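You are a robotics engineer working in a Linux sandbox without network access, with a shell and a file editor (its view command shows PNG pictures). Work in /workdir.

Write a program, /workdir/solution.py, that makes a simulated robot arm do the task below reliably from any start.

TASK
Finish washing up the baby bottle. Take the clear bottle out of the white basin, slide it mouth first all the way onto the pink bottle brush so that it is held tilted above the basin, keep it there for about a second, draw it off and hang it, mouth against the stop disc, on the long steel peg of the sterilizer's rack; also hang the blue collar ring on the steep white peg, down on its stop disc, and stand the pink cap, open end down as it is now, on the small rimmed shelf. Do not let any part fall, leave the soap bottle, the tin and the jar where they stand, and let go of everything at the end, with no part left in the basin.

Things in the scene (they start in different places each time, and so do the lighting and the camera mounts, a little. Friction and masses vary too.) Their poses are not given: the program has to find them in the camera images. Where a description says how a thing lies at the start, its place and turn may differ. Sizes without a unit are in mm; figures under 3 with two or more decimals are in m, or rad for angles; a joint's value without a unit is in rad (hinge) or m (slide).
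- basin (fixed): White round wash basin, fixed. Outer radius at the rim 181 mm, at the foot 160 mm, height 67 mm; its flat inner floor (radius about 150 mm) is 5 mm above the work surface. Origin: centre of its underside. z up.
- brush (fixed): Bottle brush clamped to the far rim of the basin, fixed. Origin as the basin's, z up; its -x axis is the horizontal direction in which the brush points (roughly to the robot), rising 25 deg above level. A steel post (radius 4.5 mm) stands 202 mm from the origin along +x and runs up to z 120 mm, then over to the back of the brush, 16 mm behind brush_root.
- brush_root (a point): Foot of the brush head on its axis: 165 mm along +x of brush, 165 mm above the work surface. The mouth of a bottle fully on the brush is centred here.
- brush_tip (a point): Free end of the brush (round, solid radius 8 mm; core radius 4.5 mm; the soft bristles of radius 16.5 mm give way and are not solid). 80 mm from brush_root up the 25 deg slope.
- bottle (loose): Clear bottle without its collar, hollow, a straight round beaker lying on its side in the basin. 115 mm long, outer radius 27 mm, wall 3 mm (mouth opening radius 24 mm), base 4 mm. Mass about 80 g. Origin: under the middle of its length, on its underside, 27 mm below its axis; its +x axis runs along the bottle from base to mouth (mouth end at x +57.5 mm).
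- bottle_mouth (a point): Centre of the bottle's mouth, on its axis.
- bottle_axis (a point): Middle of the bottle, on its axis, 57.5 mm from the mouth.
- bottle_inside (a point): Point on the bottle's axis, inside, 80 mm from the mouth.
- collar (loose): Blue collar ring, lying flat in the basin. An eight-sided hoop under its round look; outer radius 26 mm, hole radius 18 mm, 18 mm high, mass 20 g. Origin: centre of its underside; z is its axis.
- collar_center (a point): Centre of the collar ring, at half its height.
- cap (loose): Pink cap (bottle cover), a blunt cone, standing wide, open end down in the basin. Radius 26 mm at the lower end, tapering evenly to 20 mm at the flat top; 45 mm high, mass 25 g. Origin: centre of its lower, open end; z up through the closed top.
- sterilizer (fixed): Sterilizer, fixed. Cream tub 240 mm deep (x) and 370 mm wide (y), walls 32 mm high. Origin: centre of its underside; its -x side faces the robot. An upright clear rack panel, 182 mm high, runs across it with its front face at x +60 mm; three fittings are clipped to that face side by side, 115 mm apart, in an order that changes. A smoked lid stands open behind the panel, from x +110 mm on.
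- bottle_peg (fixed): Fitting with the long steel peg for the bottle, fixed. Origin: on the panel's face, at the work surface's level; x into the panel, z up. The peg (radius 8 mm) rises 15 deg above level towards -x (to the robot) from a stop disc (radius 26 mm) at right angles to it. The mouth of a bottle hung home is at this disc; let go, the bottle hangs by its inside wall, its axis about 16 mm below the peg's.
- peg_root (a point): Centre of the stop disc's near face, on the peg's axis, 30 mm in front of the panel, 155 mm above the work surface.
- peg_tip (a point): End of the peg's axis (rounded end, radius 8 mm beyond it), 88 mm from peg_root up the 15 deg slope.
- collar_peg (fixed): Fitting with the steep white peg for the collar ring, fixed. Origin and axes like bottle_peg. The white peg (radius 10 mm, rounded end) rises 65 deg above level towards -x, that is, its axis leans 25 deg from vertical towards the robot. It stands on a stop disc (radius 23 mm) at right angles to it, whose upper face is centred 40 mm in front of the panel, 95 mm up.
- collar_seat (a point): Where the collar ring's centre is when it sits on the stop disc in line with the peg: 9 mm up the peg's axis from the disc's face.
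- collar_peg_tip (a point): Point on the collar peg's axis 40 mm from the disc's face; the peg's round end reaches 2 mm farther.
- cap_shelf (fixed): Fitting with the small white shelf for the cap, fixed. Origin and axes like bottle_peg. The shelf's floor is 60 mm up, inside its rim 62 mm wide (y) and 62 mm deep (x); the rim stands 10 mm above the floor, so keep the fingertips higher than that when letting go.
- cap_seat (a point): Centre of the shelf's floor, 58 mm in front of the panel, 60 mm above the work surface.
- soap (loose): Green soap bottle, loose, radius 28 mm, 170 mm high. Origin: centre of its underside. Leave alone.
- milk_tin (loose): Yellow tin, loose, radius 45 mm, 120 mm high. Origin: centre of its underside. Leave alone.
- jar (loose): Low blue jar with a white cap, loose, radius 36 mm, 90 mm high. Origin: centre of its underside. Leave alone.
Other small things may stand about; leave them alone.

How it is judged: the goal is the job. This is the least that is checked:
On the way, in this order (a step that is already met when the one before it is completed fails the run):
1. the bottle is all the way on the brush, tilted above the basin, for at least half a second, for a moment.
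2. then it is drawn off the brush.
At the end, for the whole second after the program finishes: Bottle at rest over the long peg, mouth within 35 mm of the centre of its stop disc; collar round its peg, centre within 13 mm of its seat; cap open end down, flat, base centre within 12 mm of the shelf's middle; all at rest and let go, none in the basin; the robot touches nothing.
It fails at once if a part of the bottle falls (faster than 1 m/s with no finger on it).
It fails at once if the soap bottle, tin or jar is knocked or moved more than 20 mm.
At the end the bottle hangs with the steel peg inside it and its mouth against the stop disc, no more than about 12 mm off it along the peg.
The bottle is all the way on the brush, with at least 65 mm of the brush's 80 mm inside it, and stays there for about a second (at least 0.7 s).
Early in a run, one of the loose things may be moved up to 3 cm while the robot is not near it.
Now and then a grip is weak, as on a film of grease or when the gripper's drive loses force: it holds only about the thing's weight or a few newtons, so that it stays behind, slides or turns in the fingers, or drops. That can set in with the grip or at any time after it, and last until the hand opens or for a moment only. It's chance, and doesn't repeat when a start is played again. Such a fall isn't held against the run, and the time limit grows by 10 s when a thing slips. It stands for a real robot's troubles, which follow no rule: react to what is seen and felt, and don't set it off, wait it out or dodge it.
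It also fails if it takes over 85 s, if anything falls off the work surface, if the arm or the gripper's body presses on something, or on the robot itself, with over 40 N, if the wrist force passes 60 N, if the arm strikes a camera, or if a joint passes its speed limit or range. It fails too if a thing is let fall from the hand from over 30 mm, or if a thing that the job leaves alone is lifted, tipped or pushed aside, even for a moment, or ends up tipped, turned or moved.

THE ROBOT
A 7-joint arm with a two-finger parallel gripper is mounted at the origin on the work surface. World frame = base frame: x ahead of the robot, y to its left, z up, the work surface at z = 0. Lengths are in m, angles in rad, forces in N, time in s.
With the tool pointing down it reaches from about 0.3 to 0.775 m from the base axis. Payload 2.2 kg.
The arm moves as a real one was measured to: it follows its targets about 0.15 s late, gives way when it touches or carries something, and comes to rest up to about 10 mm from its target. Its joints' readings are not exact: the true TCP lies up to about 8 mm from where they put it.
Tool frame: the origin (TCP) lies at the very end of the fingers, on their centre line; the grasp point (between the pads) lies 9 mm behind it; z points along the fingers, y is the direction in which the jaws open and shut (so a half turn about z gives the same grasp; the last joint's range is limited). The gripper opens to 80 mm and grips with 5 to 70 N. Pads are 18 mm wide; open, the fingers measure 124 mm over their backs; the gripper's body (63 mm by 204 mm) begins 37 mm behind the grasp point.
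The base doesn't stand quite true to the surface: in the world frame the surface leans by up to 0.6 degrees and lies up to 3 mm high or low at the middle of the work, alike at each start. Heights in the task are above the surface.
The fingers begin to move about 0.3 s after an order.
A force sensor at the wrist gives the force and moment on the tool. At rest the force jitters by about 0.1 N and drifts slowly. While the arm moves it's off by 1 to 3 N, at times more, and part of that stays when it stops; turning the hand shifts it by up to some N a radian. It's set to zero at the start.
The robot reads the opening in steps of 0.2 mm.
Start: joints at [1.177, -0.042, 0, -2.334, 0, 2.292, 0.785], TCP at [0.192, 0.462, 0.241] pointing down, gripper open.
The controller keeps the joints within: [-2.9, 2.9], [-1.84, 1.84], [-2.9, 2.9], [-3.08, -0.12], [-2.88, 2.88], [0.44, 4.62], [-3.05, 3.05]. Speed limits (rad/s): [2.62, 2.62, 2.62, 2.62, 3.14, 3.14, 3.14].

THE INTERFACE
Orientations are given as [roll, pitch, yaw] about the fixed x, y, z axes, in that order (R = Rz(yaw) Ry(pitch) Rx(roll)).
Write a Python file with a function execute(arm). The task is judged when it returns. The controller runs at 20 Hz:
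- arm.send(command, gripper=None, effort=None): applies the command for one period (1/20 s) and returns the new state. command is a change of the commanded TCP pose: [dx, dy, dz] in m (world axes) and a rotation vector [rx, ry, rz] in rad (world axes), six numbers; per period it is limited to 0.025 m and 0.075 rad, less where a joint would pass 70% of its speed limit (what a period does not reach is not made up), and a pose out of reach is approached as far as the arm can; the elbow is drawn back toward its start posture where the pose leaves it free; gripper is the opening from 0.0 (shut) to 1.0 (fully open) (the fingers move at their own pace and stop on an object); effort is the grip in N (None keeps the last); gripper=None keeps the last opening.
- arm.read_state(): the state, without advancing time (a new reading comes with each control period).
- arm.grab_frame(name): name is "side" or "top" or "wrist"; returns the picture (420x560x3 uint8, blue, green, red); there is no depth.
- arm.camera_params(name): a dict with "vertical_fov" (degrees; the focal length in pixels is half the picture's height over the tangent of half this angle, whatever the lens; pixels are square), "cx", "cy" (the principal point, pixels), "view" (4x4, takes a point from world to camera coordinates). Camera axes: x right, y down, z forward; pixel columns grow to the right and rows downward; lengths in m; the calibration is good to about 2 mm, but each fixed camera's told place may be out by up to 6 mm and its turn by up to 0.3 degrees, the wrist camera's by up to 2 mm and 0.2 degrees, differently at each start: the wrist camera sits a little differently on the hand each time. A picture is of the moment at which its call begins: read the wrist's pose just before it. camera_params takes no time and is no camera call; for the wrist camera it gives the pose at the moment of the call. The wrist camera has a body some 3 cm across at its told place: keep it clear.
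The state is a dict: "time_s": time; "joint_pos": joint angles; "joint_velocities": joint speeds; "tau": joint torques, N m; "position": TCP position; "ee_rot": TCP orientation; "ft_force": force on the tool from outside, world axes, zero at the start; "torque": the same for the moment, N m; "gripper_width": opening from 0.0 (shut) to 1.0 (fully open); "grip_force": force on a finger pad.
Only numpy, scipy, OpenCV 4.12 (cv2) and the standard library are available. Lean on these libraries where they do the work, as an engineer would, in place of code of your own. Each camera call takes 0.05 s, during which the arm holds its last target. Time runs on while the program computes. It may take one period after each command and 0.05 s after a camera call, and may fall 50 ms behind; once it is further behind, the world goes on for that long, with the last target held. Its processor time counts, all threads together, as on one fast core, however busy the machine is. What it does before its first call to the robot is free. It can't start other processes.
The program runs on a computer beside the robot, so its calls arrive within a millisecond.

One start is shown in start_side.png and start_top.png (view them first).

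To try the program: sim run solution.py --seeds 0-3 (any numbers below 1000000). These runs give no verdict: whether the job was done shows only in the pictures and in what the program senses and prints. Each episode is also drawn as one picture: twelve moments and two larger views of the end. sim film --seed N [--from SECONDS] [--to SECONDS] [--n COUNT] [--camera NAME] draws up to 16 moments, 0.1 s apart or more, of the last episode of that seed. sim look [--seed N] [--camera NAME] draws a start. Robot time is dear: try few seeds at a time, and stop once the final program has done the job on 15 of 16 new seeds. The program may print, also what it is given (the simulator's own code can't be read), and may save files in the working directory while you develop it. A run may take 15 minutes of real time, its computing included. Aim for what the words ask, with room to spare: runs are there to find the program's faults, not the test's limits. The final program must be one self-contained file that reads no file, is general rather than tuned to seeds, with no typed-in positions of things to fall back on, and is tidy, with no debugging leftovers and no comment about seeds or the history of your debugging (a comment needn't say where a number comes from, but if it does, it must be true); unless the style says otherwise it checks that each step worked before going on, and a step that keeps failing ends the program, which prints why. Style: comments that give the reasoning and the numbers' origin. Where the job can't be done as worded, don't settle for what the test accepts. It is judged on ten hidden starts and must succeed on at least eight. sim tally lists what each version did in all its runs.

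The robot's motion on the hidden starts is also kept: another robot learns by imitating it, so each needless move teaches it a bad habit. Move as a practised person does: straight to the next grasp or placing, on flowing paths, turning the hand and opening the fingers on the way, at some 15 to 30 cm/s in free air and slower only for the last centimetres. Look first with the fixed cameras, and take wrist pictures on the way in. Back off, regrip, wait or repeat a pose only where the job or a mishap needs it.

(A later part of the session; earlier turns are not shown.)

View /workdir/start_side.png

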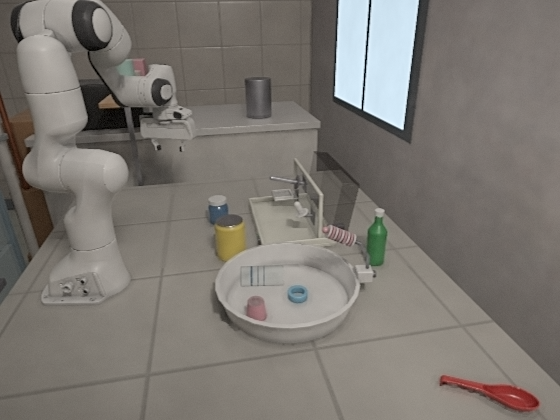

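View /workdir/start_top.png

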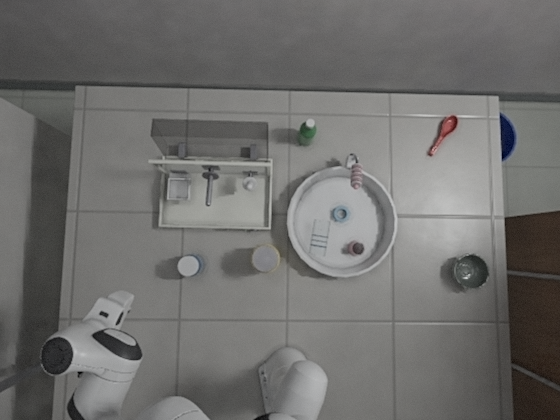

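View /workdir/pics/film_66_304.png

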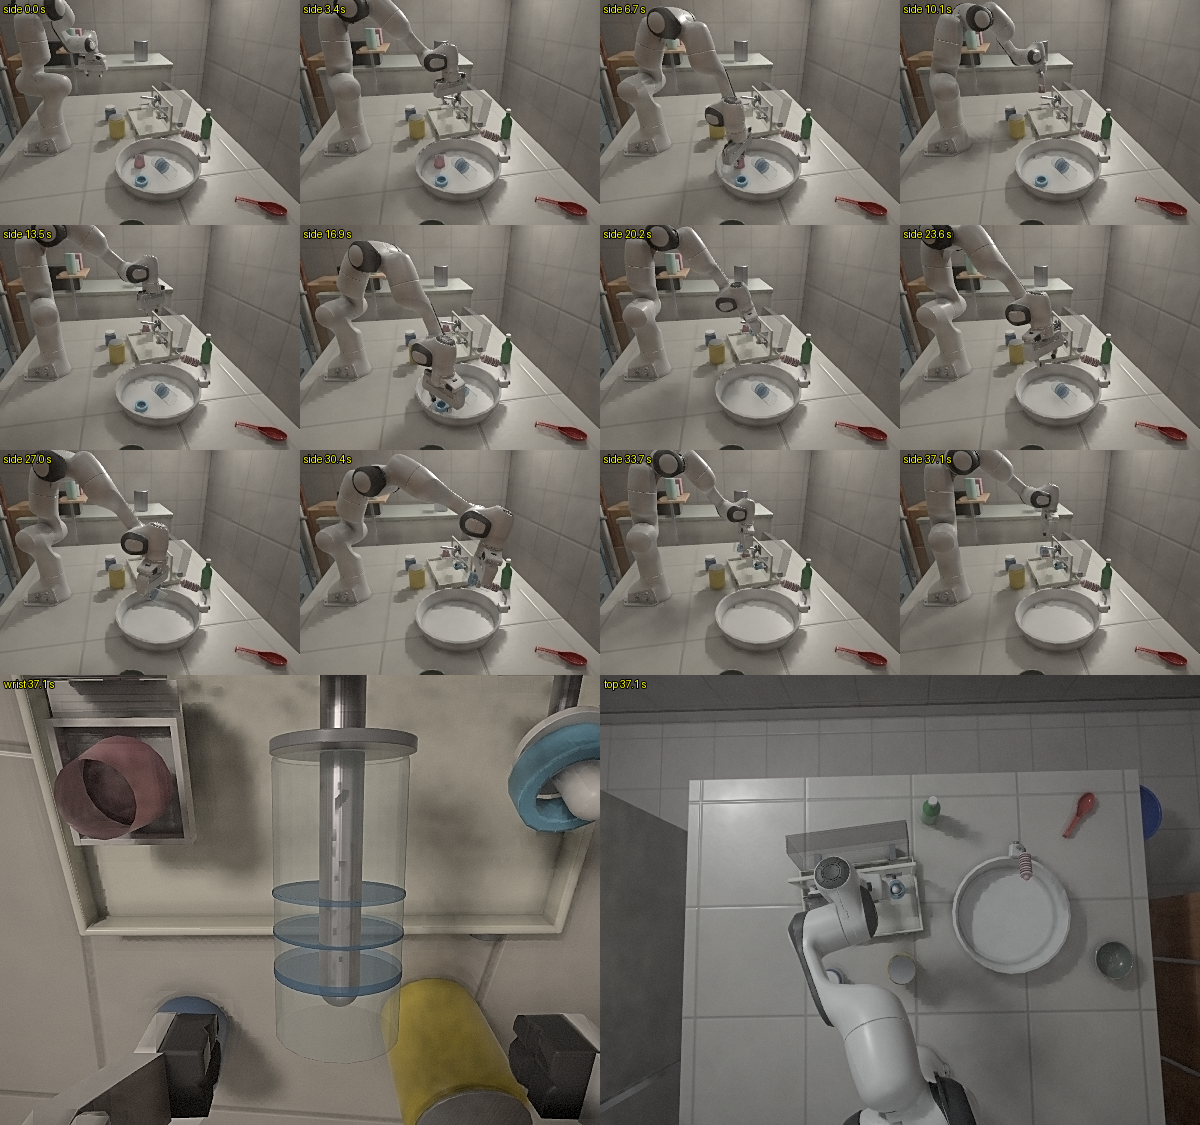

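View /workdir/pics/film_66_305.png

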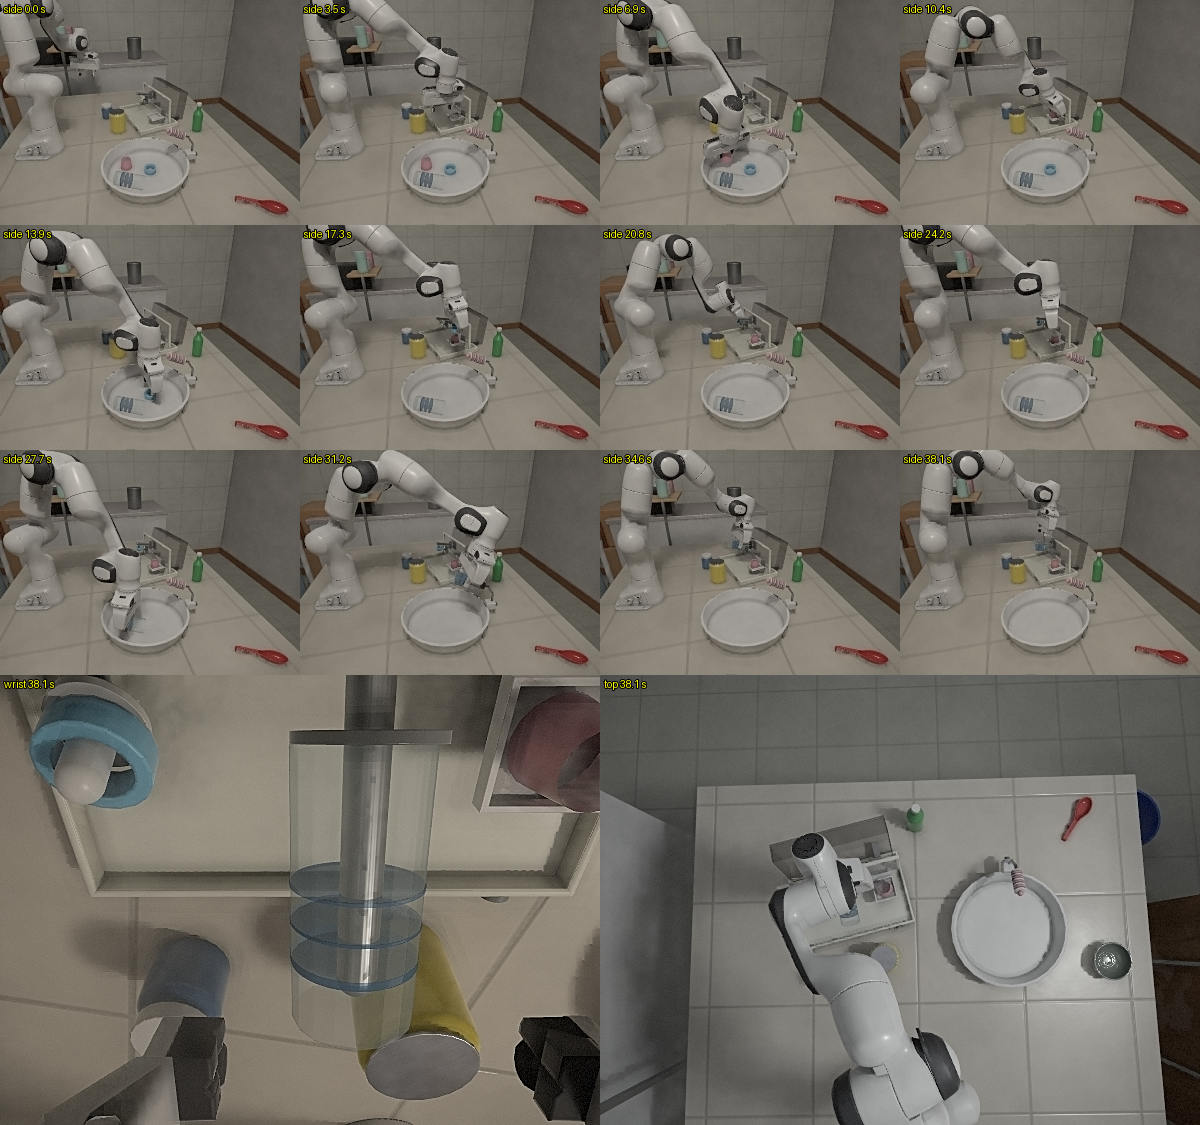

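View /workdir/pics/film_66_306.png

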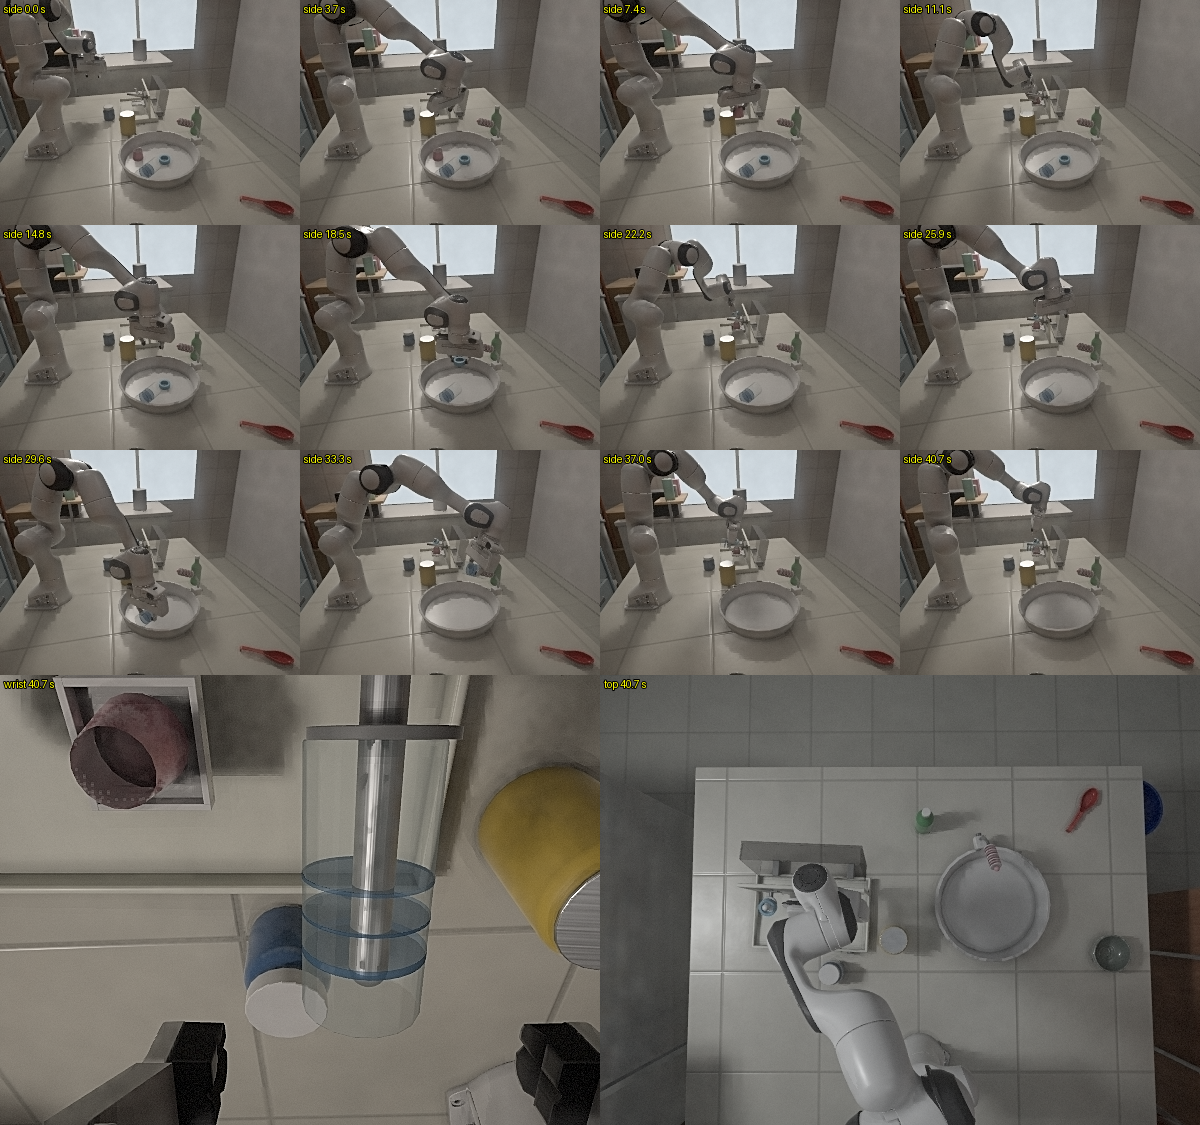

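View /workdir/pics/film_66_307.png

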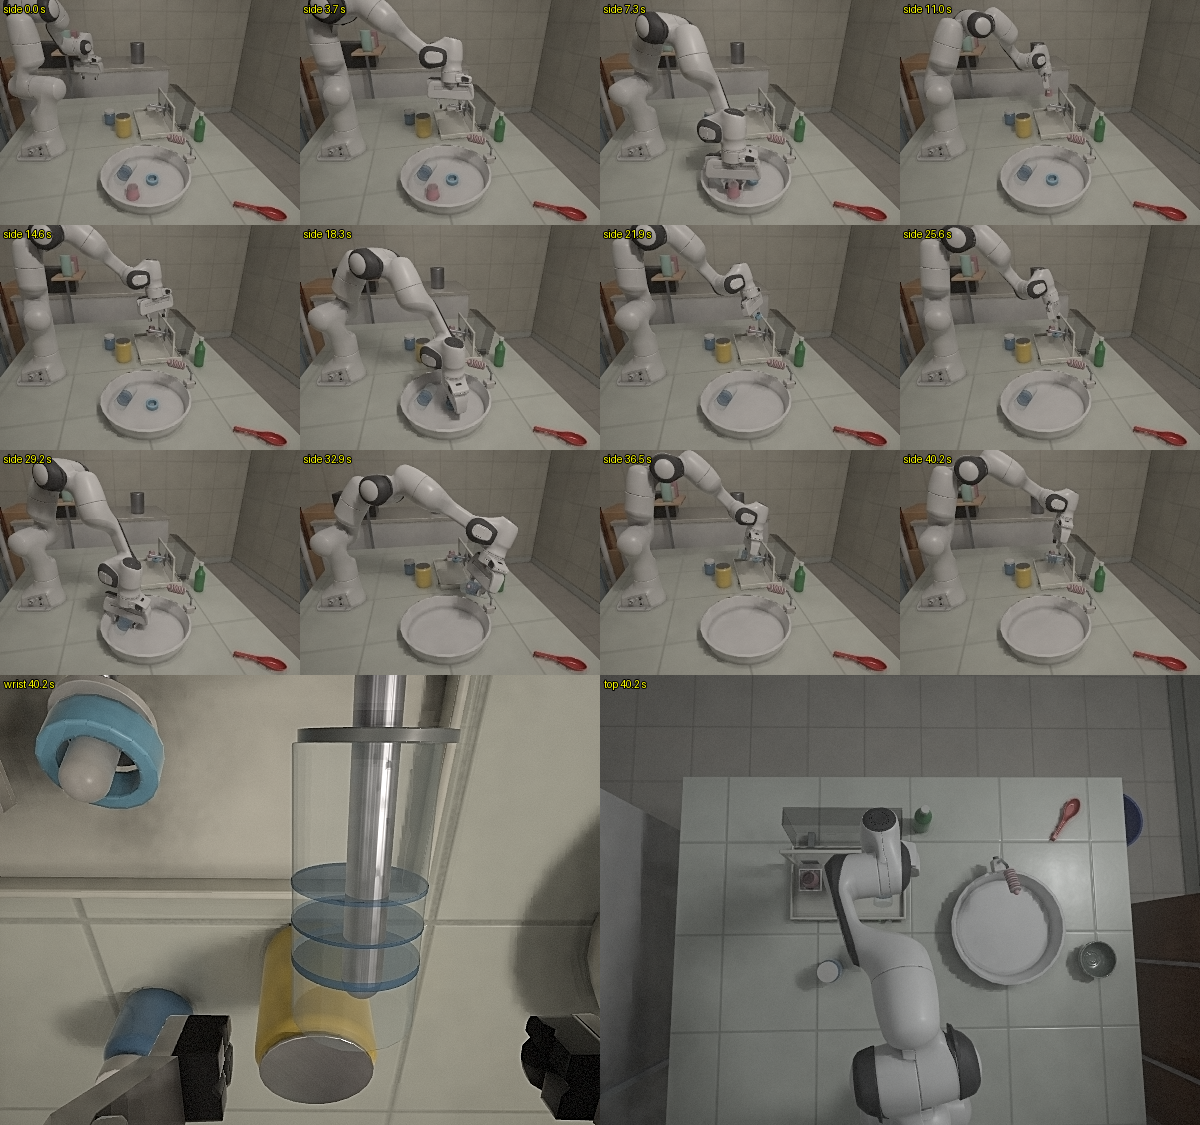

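```bash
cd /workdir; sim run solution.py --seeds 308-311
```

```text
seed 308: ran (38.41 s, 0.91 s of it while the program computed)
  peaks (forces smoothed over 0.04 s; joint_speed as a share of its limit): {'wrist_N': 9.65, 'joint_speed': 0.52}
  printed:
     12.9 s  cap: in place
     23.2 s  collar: in place
     29.9 s  bottle: washed
     37.1 s  bottle: in place
     37.1 s  all done
seed 309: ran (36.28 s, 0.78 s of it while the program computed)
  peaks (forces smoothed over 0.04 s; joint_speed as a share of its limit): {'wrist_N': 7.44, 'joint_speed': 0.44}
  printed:
     12.1 s  cap: in place
     21.6 s  collar: in place
     28.1 s  bottle: washed
     34.9 s  bottle: in place
     34.9 s  all done
seed 310: ran (48.92 s, 1.87 s of it while the program computed)
  peaks (forces smoothed over 0.04 s; joint_speed as a share of its limit): {'wrist_N': 7.57, 'joint_speed': 0.52}
  printed:
     13.5 s  cap: in place
     23.1 s  collar: in place
     29.2 s  bottle: the grip has gone slack
     29.3 s  bottle: it slipped out of the fingers
     30.5 s  bottle: found
     33.8 s  bottle: the grip has gone slack
     39.8 s  bottle: washed
     46.7 s  bottle: it is not on its seat
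     47.1 s  bottle: found in place
     47.1 s  all done
seed 311: ran (36.12 s, 0.87 s of it while the program computed)
  peaks (forces smoothed over 0.04 s; joint_speed as a share of its limit): {'wrist_N': 8.52, 'joint_speed': 0.53}
  printed:
     11.8 s  cap: in place
     21.7 s  collar: in place
     28.4 s  bottle: washed
     34.8 s  bottle: in place
     34.8 s  all done
seed 308 drawn, picture: /workdir/pics/film_70_308.png
seed 309 drawn, picture: /workdir/pics/film_70_309.png
seed 310 drawn, picture: /workdir/pics/film_70_310.png
seed 311 drawn, picture: /workdir/pics/film_70_311.png
4 run
```

View /workdir/pics/film_70_310.png

View /workdir/pics/film_70_308.png

View /workdir/pics/film_70_309.png

View /workdir/pics/film_70_311.png

```bash
cd /workdir; sim film --seed 310 --from 28 --to 41 --n 16 --camera wrist; sim film --seed 310 --from 41 --to 48.9 --n 16 --camera wrist; sim film --seed 310 --from 28 --to 41 --n 16 --camera side; sim tally | tail -3
```

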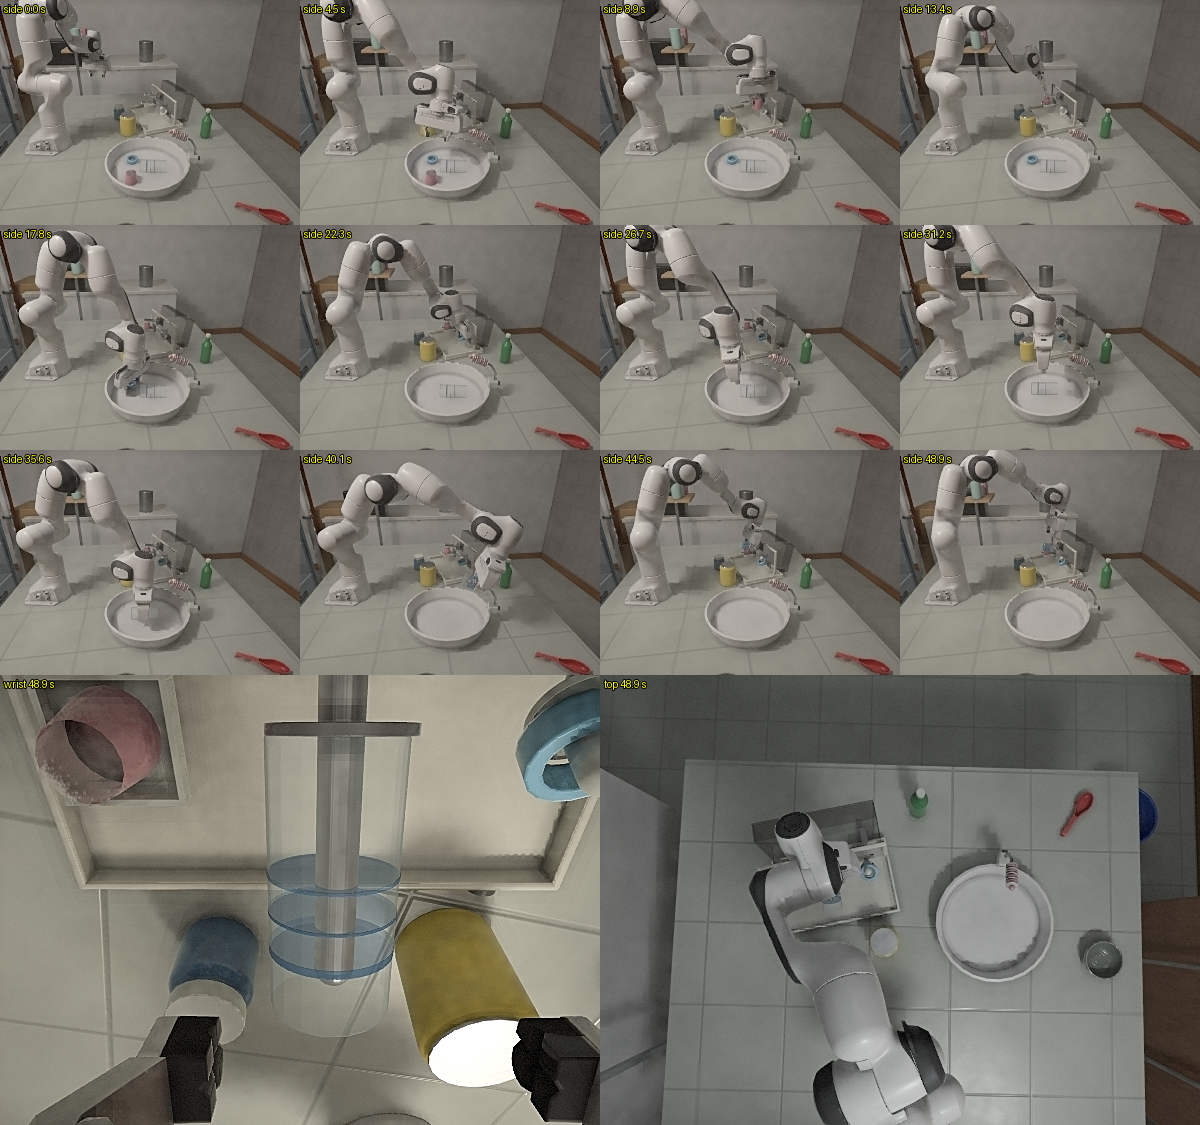

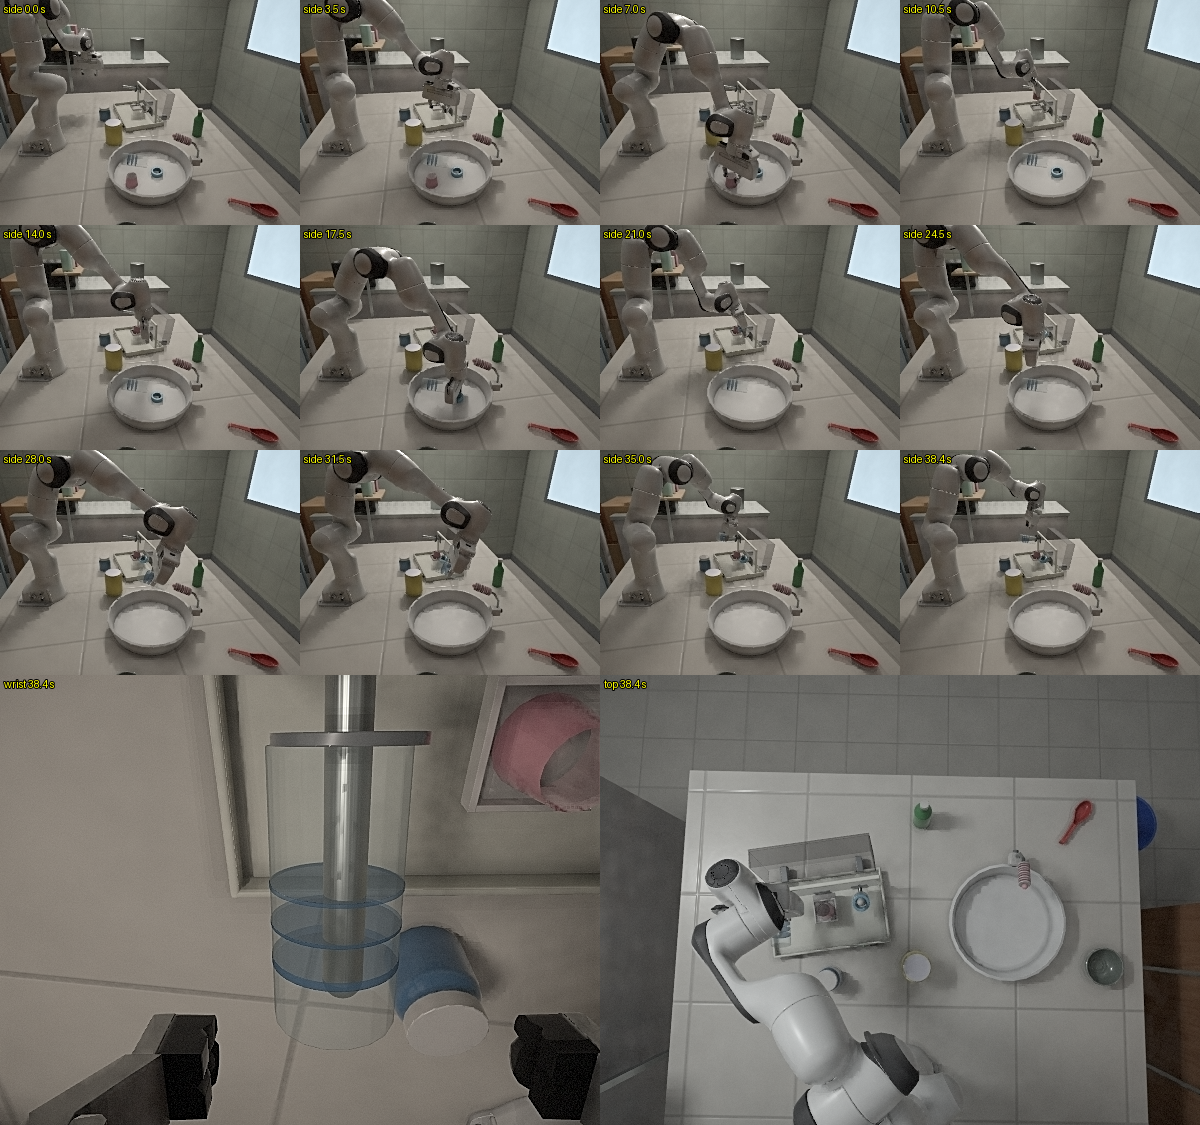

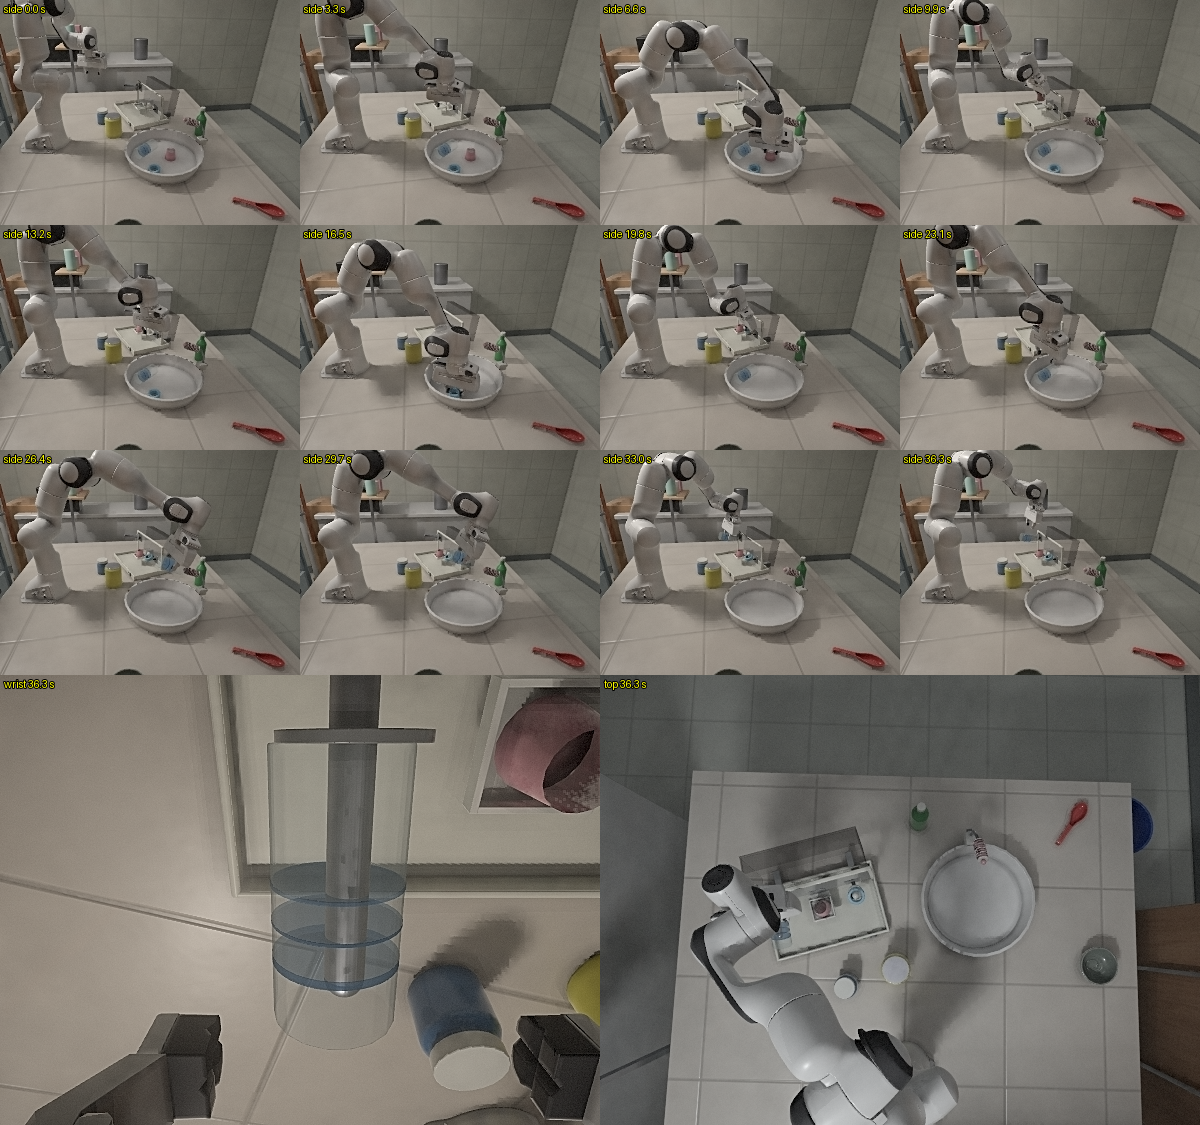

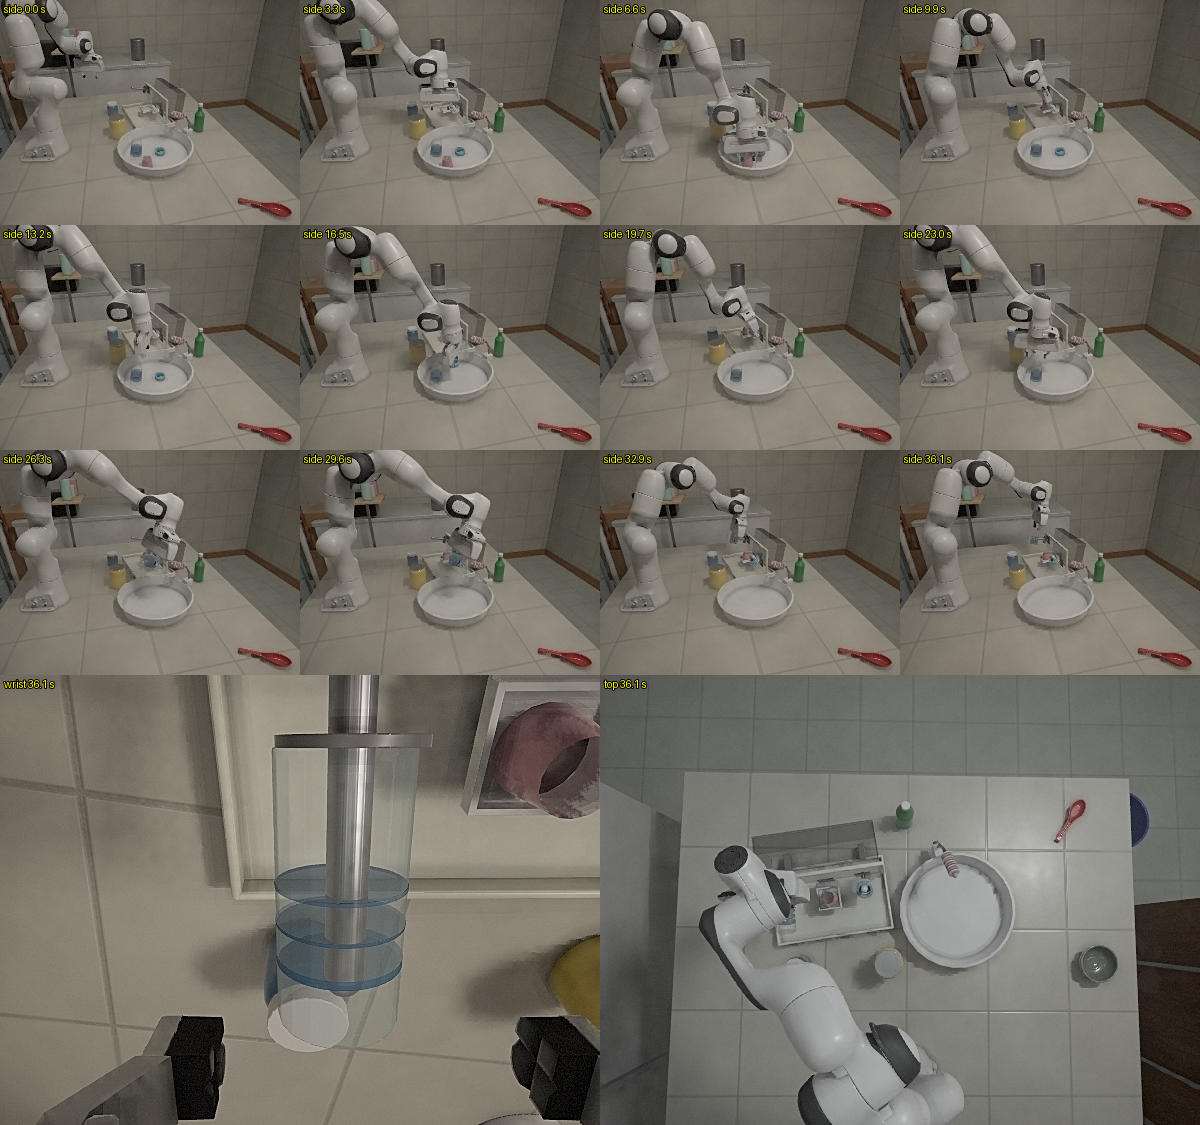

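```text
picture: /workdir/pics/part_3_310.png
picture: /workdir/pics/part_4_310.png
picture: /workdir/pics/part_5_310.png
version 10, dev/moved.py: 1 runs, on seeds 15; peak wrist force 6 N, highest fall 2 mm, largest shift of a thing to be left alone 0 mm
version 11, solution.py: 4 runs, on seeds 200-203; peak wrist force 9 N, highest fall 3 mm, largest shift of a thing to be left alone 0 mm
version 12, solution.py as it stands: 12 runs, on seeds 300-311; peak wrist force 10 N, highest fall 26 mm, largest shift of a thing to be left alone 0 mm
```

View /workdir/pics/part_3_310.png

View /workdir/pics/part_4_310.png

```bash
cd /workdir; grep -n "def check_placed" -A40 solution.py; grep -n "found in place" -B45 -A12 solution.py
```

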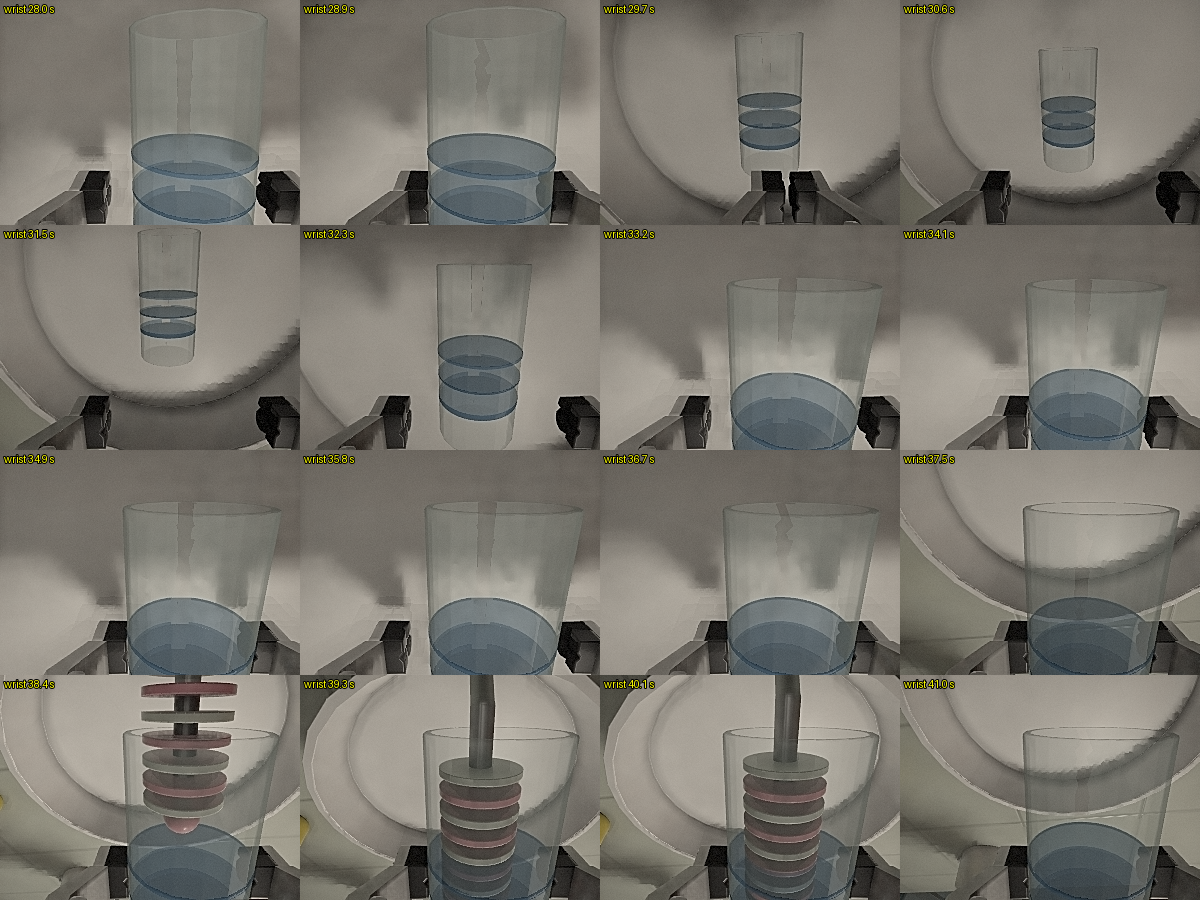

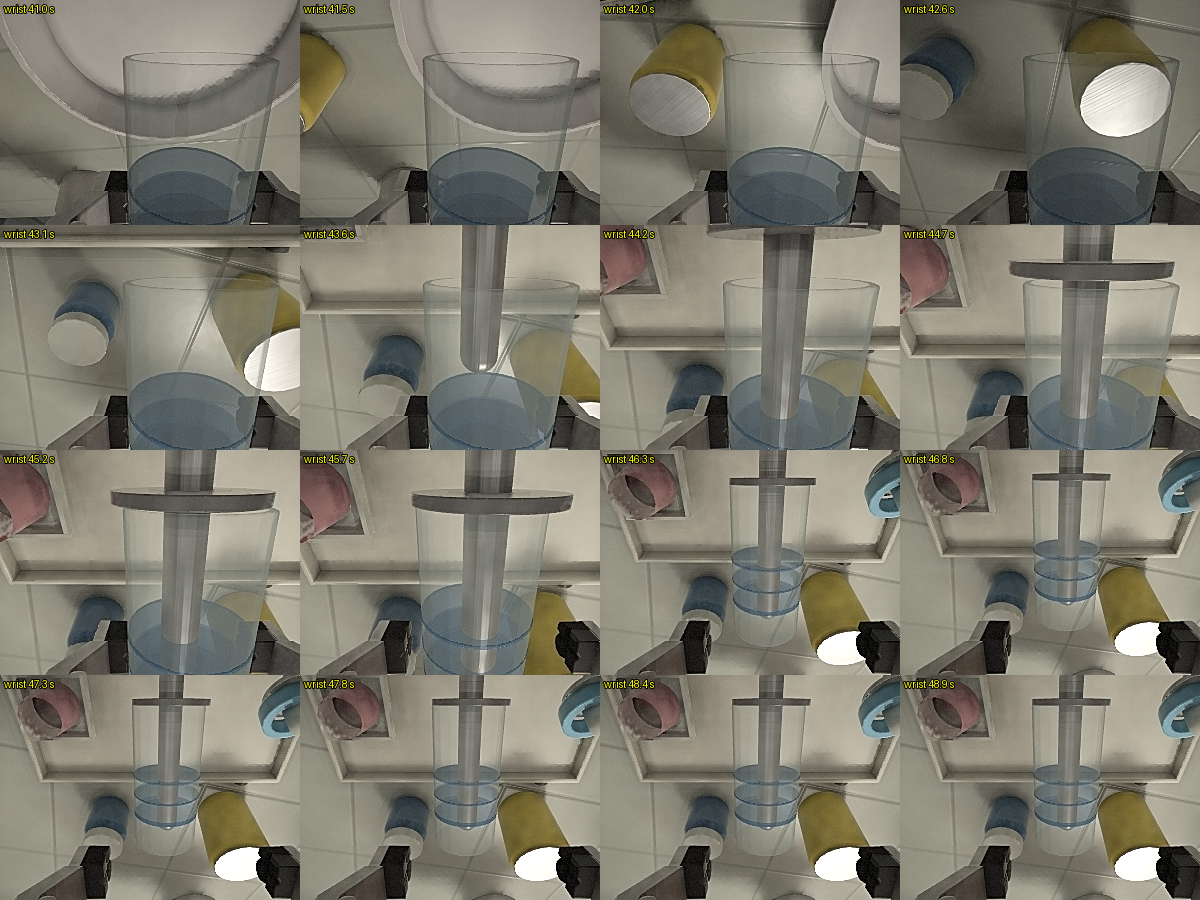

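```text
1448:    def check_placed(self):
1449-        """Look back at the part just put away; if it is not home, it goes back on the list."""
1450-        scene, name = self.scene, self.placed
1451-        view = self.pilot.view("wrist")
1452-        spot = scene.spot(name, "fitting")
1453-        rest = spot @ frame(-X * HANG[name] * MM)
1454-        pose, _ = view.slide(LOOKS[name], rest, 10 * MM, axes=(spot[:3, 1], spot[:3, 2 if name == "bottle" else 0]))
1455-        doubt = (0.003, 0.003, 0.002, 0.02, 0.02, 0.02)
1456-        pose, support = view.fit(LOOKS[name], pose, doubt, (12, 8, 5, 3, 2), pose)
1457-        scene.poses[name] = pose
1458-        self.locate(view, "rack")
1459-        scene.poses[name], self.placed = pose, None
1460-        # The fitting hides some of its outline.
1461-        if support < SEEN[name] - 0.1 or not scene.at_home(name):
1462-            self.todo.insert(0, name)
1463-            raise Lost("it is not on its seat")
1464-        self.say(f"{name}: in place")
1465-
1466-    # ---- finding a lost part
1467-
1468-    def search(self, name):
1469-        """Look where the part was last seen; if it is not there, ask the overhead camera."""
1470-        pilot, scene = self.pilot, self.scene
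1471-        near, perches = middle(name, self.missing), scene.perches(name, self.missing)
1472-        if not perches:
1473-            self.go_to(self.viewpoint(near))
1474-        elif pilot.here()[2] < near[2] + 0.04:
1475-            pilot.start([(self.backed_off(0.06), NEAR)])
1476-            pilot.run()
1477-        if not (scene.identify(pilot.view("wrist"), name, near, perches) or self.search_table(name, near)):
1478-            raise GiveUp(f"the {name} is nowhere to be found within reach")
1479-        self.missing = None
1480-        if scene.at_home(name) and (self.washed or name != "bottle"):
1481-            self.say(f"{self.todo.pop(0)}: found in place")
1482-        else:
1483-            self.say(f"{name}: found")
1484-
1485-    def search_table(self, name, near):
1486-        """Swing the arm out of the overhead camera's way, then go and look at what that finds."""
1487-        pilot, scene = self.pilot, self.scene
1488-        bearing = math.atan2(near[1], near[0])
1436-        else:
1437-            self.missing = scene.poses[name]
1438-
1439-    def let_go(self, name):
1440-        pilot = self.pilot
1441-        self.scene.poses[name], self.held = pilot.pose() @ self.held, None
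1442-        free = pilot.width() + 4 * MM
1443-        pilot.fingers(OPENING)
1444-        pilot.wait(1.5, lambda: pilot.width() > free)
1445-        if pilot.width() <= free:
1446-            raise GiveUp("the fingers do not open")
1447-
1448-    def check_placed(self):
1449-        """Look back at the part just put away; if it is not home, it goes back on the list."""
1450-        scene, name = self.scene, self.placed
1451-        view = self.pilot.view("wrist")
1452-        spot = scene.spot(name, "fitting")
1453-        rest = spot @ frame(-X * HANG[name] * MM)
1454-        pose, _ = view.slide(LOOKS[name], rest, 10 * MM, axes=(spot[:3, 1], spot[:3, 2 if name == "bottle" else 0]))
1455-        doubt = (0.003, 0.003, 0.002, 0.02, 0.02, 0.02)
1456-        pose, support = view.fit(LOOKS[name], pose, doubt, (12, 8, 5, 3, 2), pose)
1457-        scene.poses[name] = pose
1458-        self.locate(view, "rack")
1459-        scene.poses[name], self.placed = pose, None
1460-        # The fitting hides some of its outline.
1461-        if support < SEEN[name] - 0.1 or not scene.at_home(name):
1462-            self.todo.insert(0, name)
1463-            raise Lost("it is not on its seat")
1464-        self.say(f"{name}: in place")
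1465-
1466-    # ---- finding a lost part
1467-
1468-    def search(self, name):
1469-        """Look where the part was last seen; if it is not there, ask the overhead camera."""
1470-        pilot, scene = self.pilot, self.scene
1471-        near, perches = middle(name, self.missing), scene.perches(name, self.missing)
1472-        if not perches:
1473-            self.go_to(self.viewpoint(near))
1474-        elif pilot.here()[2] < near[2] + 0.04:
1475-            pilot.start([(self.backed_off(0.06), NEAR)])
1476-            pilot.run()
1477-        if not (scene.identify(pilot.view("wrist"), name, near, perches) or self.search_table(name, near)):
1478-            raise GiveUp(f"the {name} is nowhere to be found within reach")
1479-        self.missing = None
1480-        if scene.at_home(name) and (self.washed or name != "bottle"):
1481:            self.say(f"{self.todo.pop(0)}: found in place")
1482-        else:
1483-            self.say(f"{name}: found")
1484-
1485-    def search_table(self, name, near):
1486-        """Swing the arm out of the overhead camera's way, then go and look at what that finds."""
1487-        pilot, scene = self.pilot, self.scene
1488-        bearing = math.atan2(near[1], near[0])
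1489-        aside = bearing + (0.8 if bearing < 0.1 else -0.8)
1490-        self.go_to(np.array([0.52 * math.cos(aside), 0.52 * math.sin(aside), 0.28, 0, 0, aside + np.pi / 4]))
1491-        for place in scene.find_fallen(name, pilot.view("top"), near):
1492-            if 0.3 < norm(place[:2]) < 0.78:
1493-                self.go_to(self.viewpoint(place))
```

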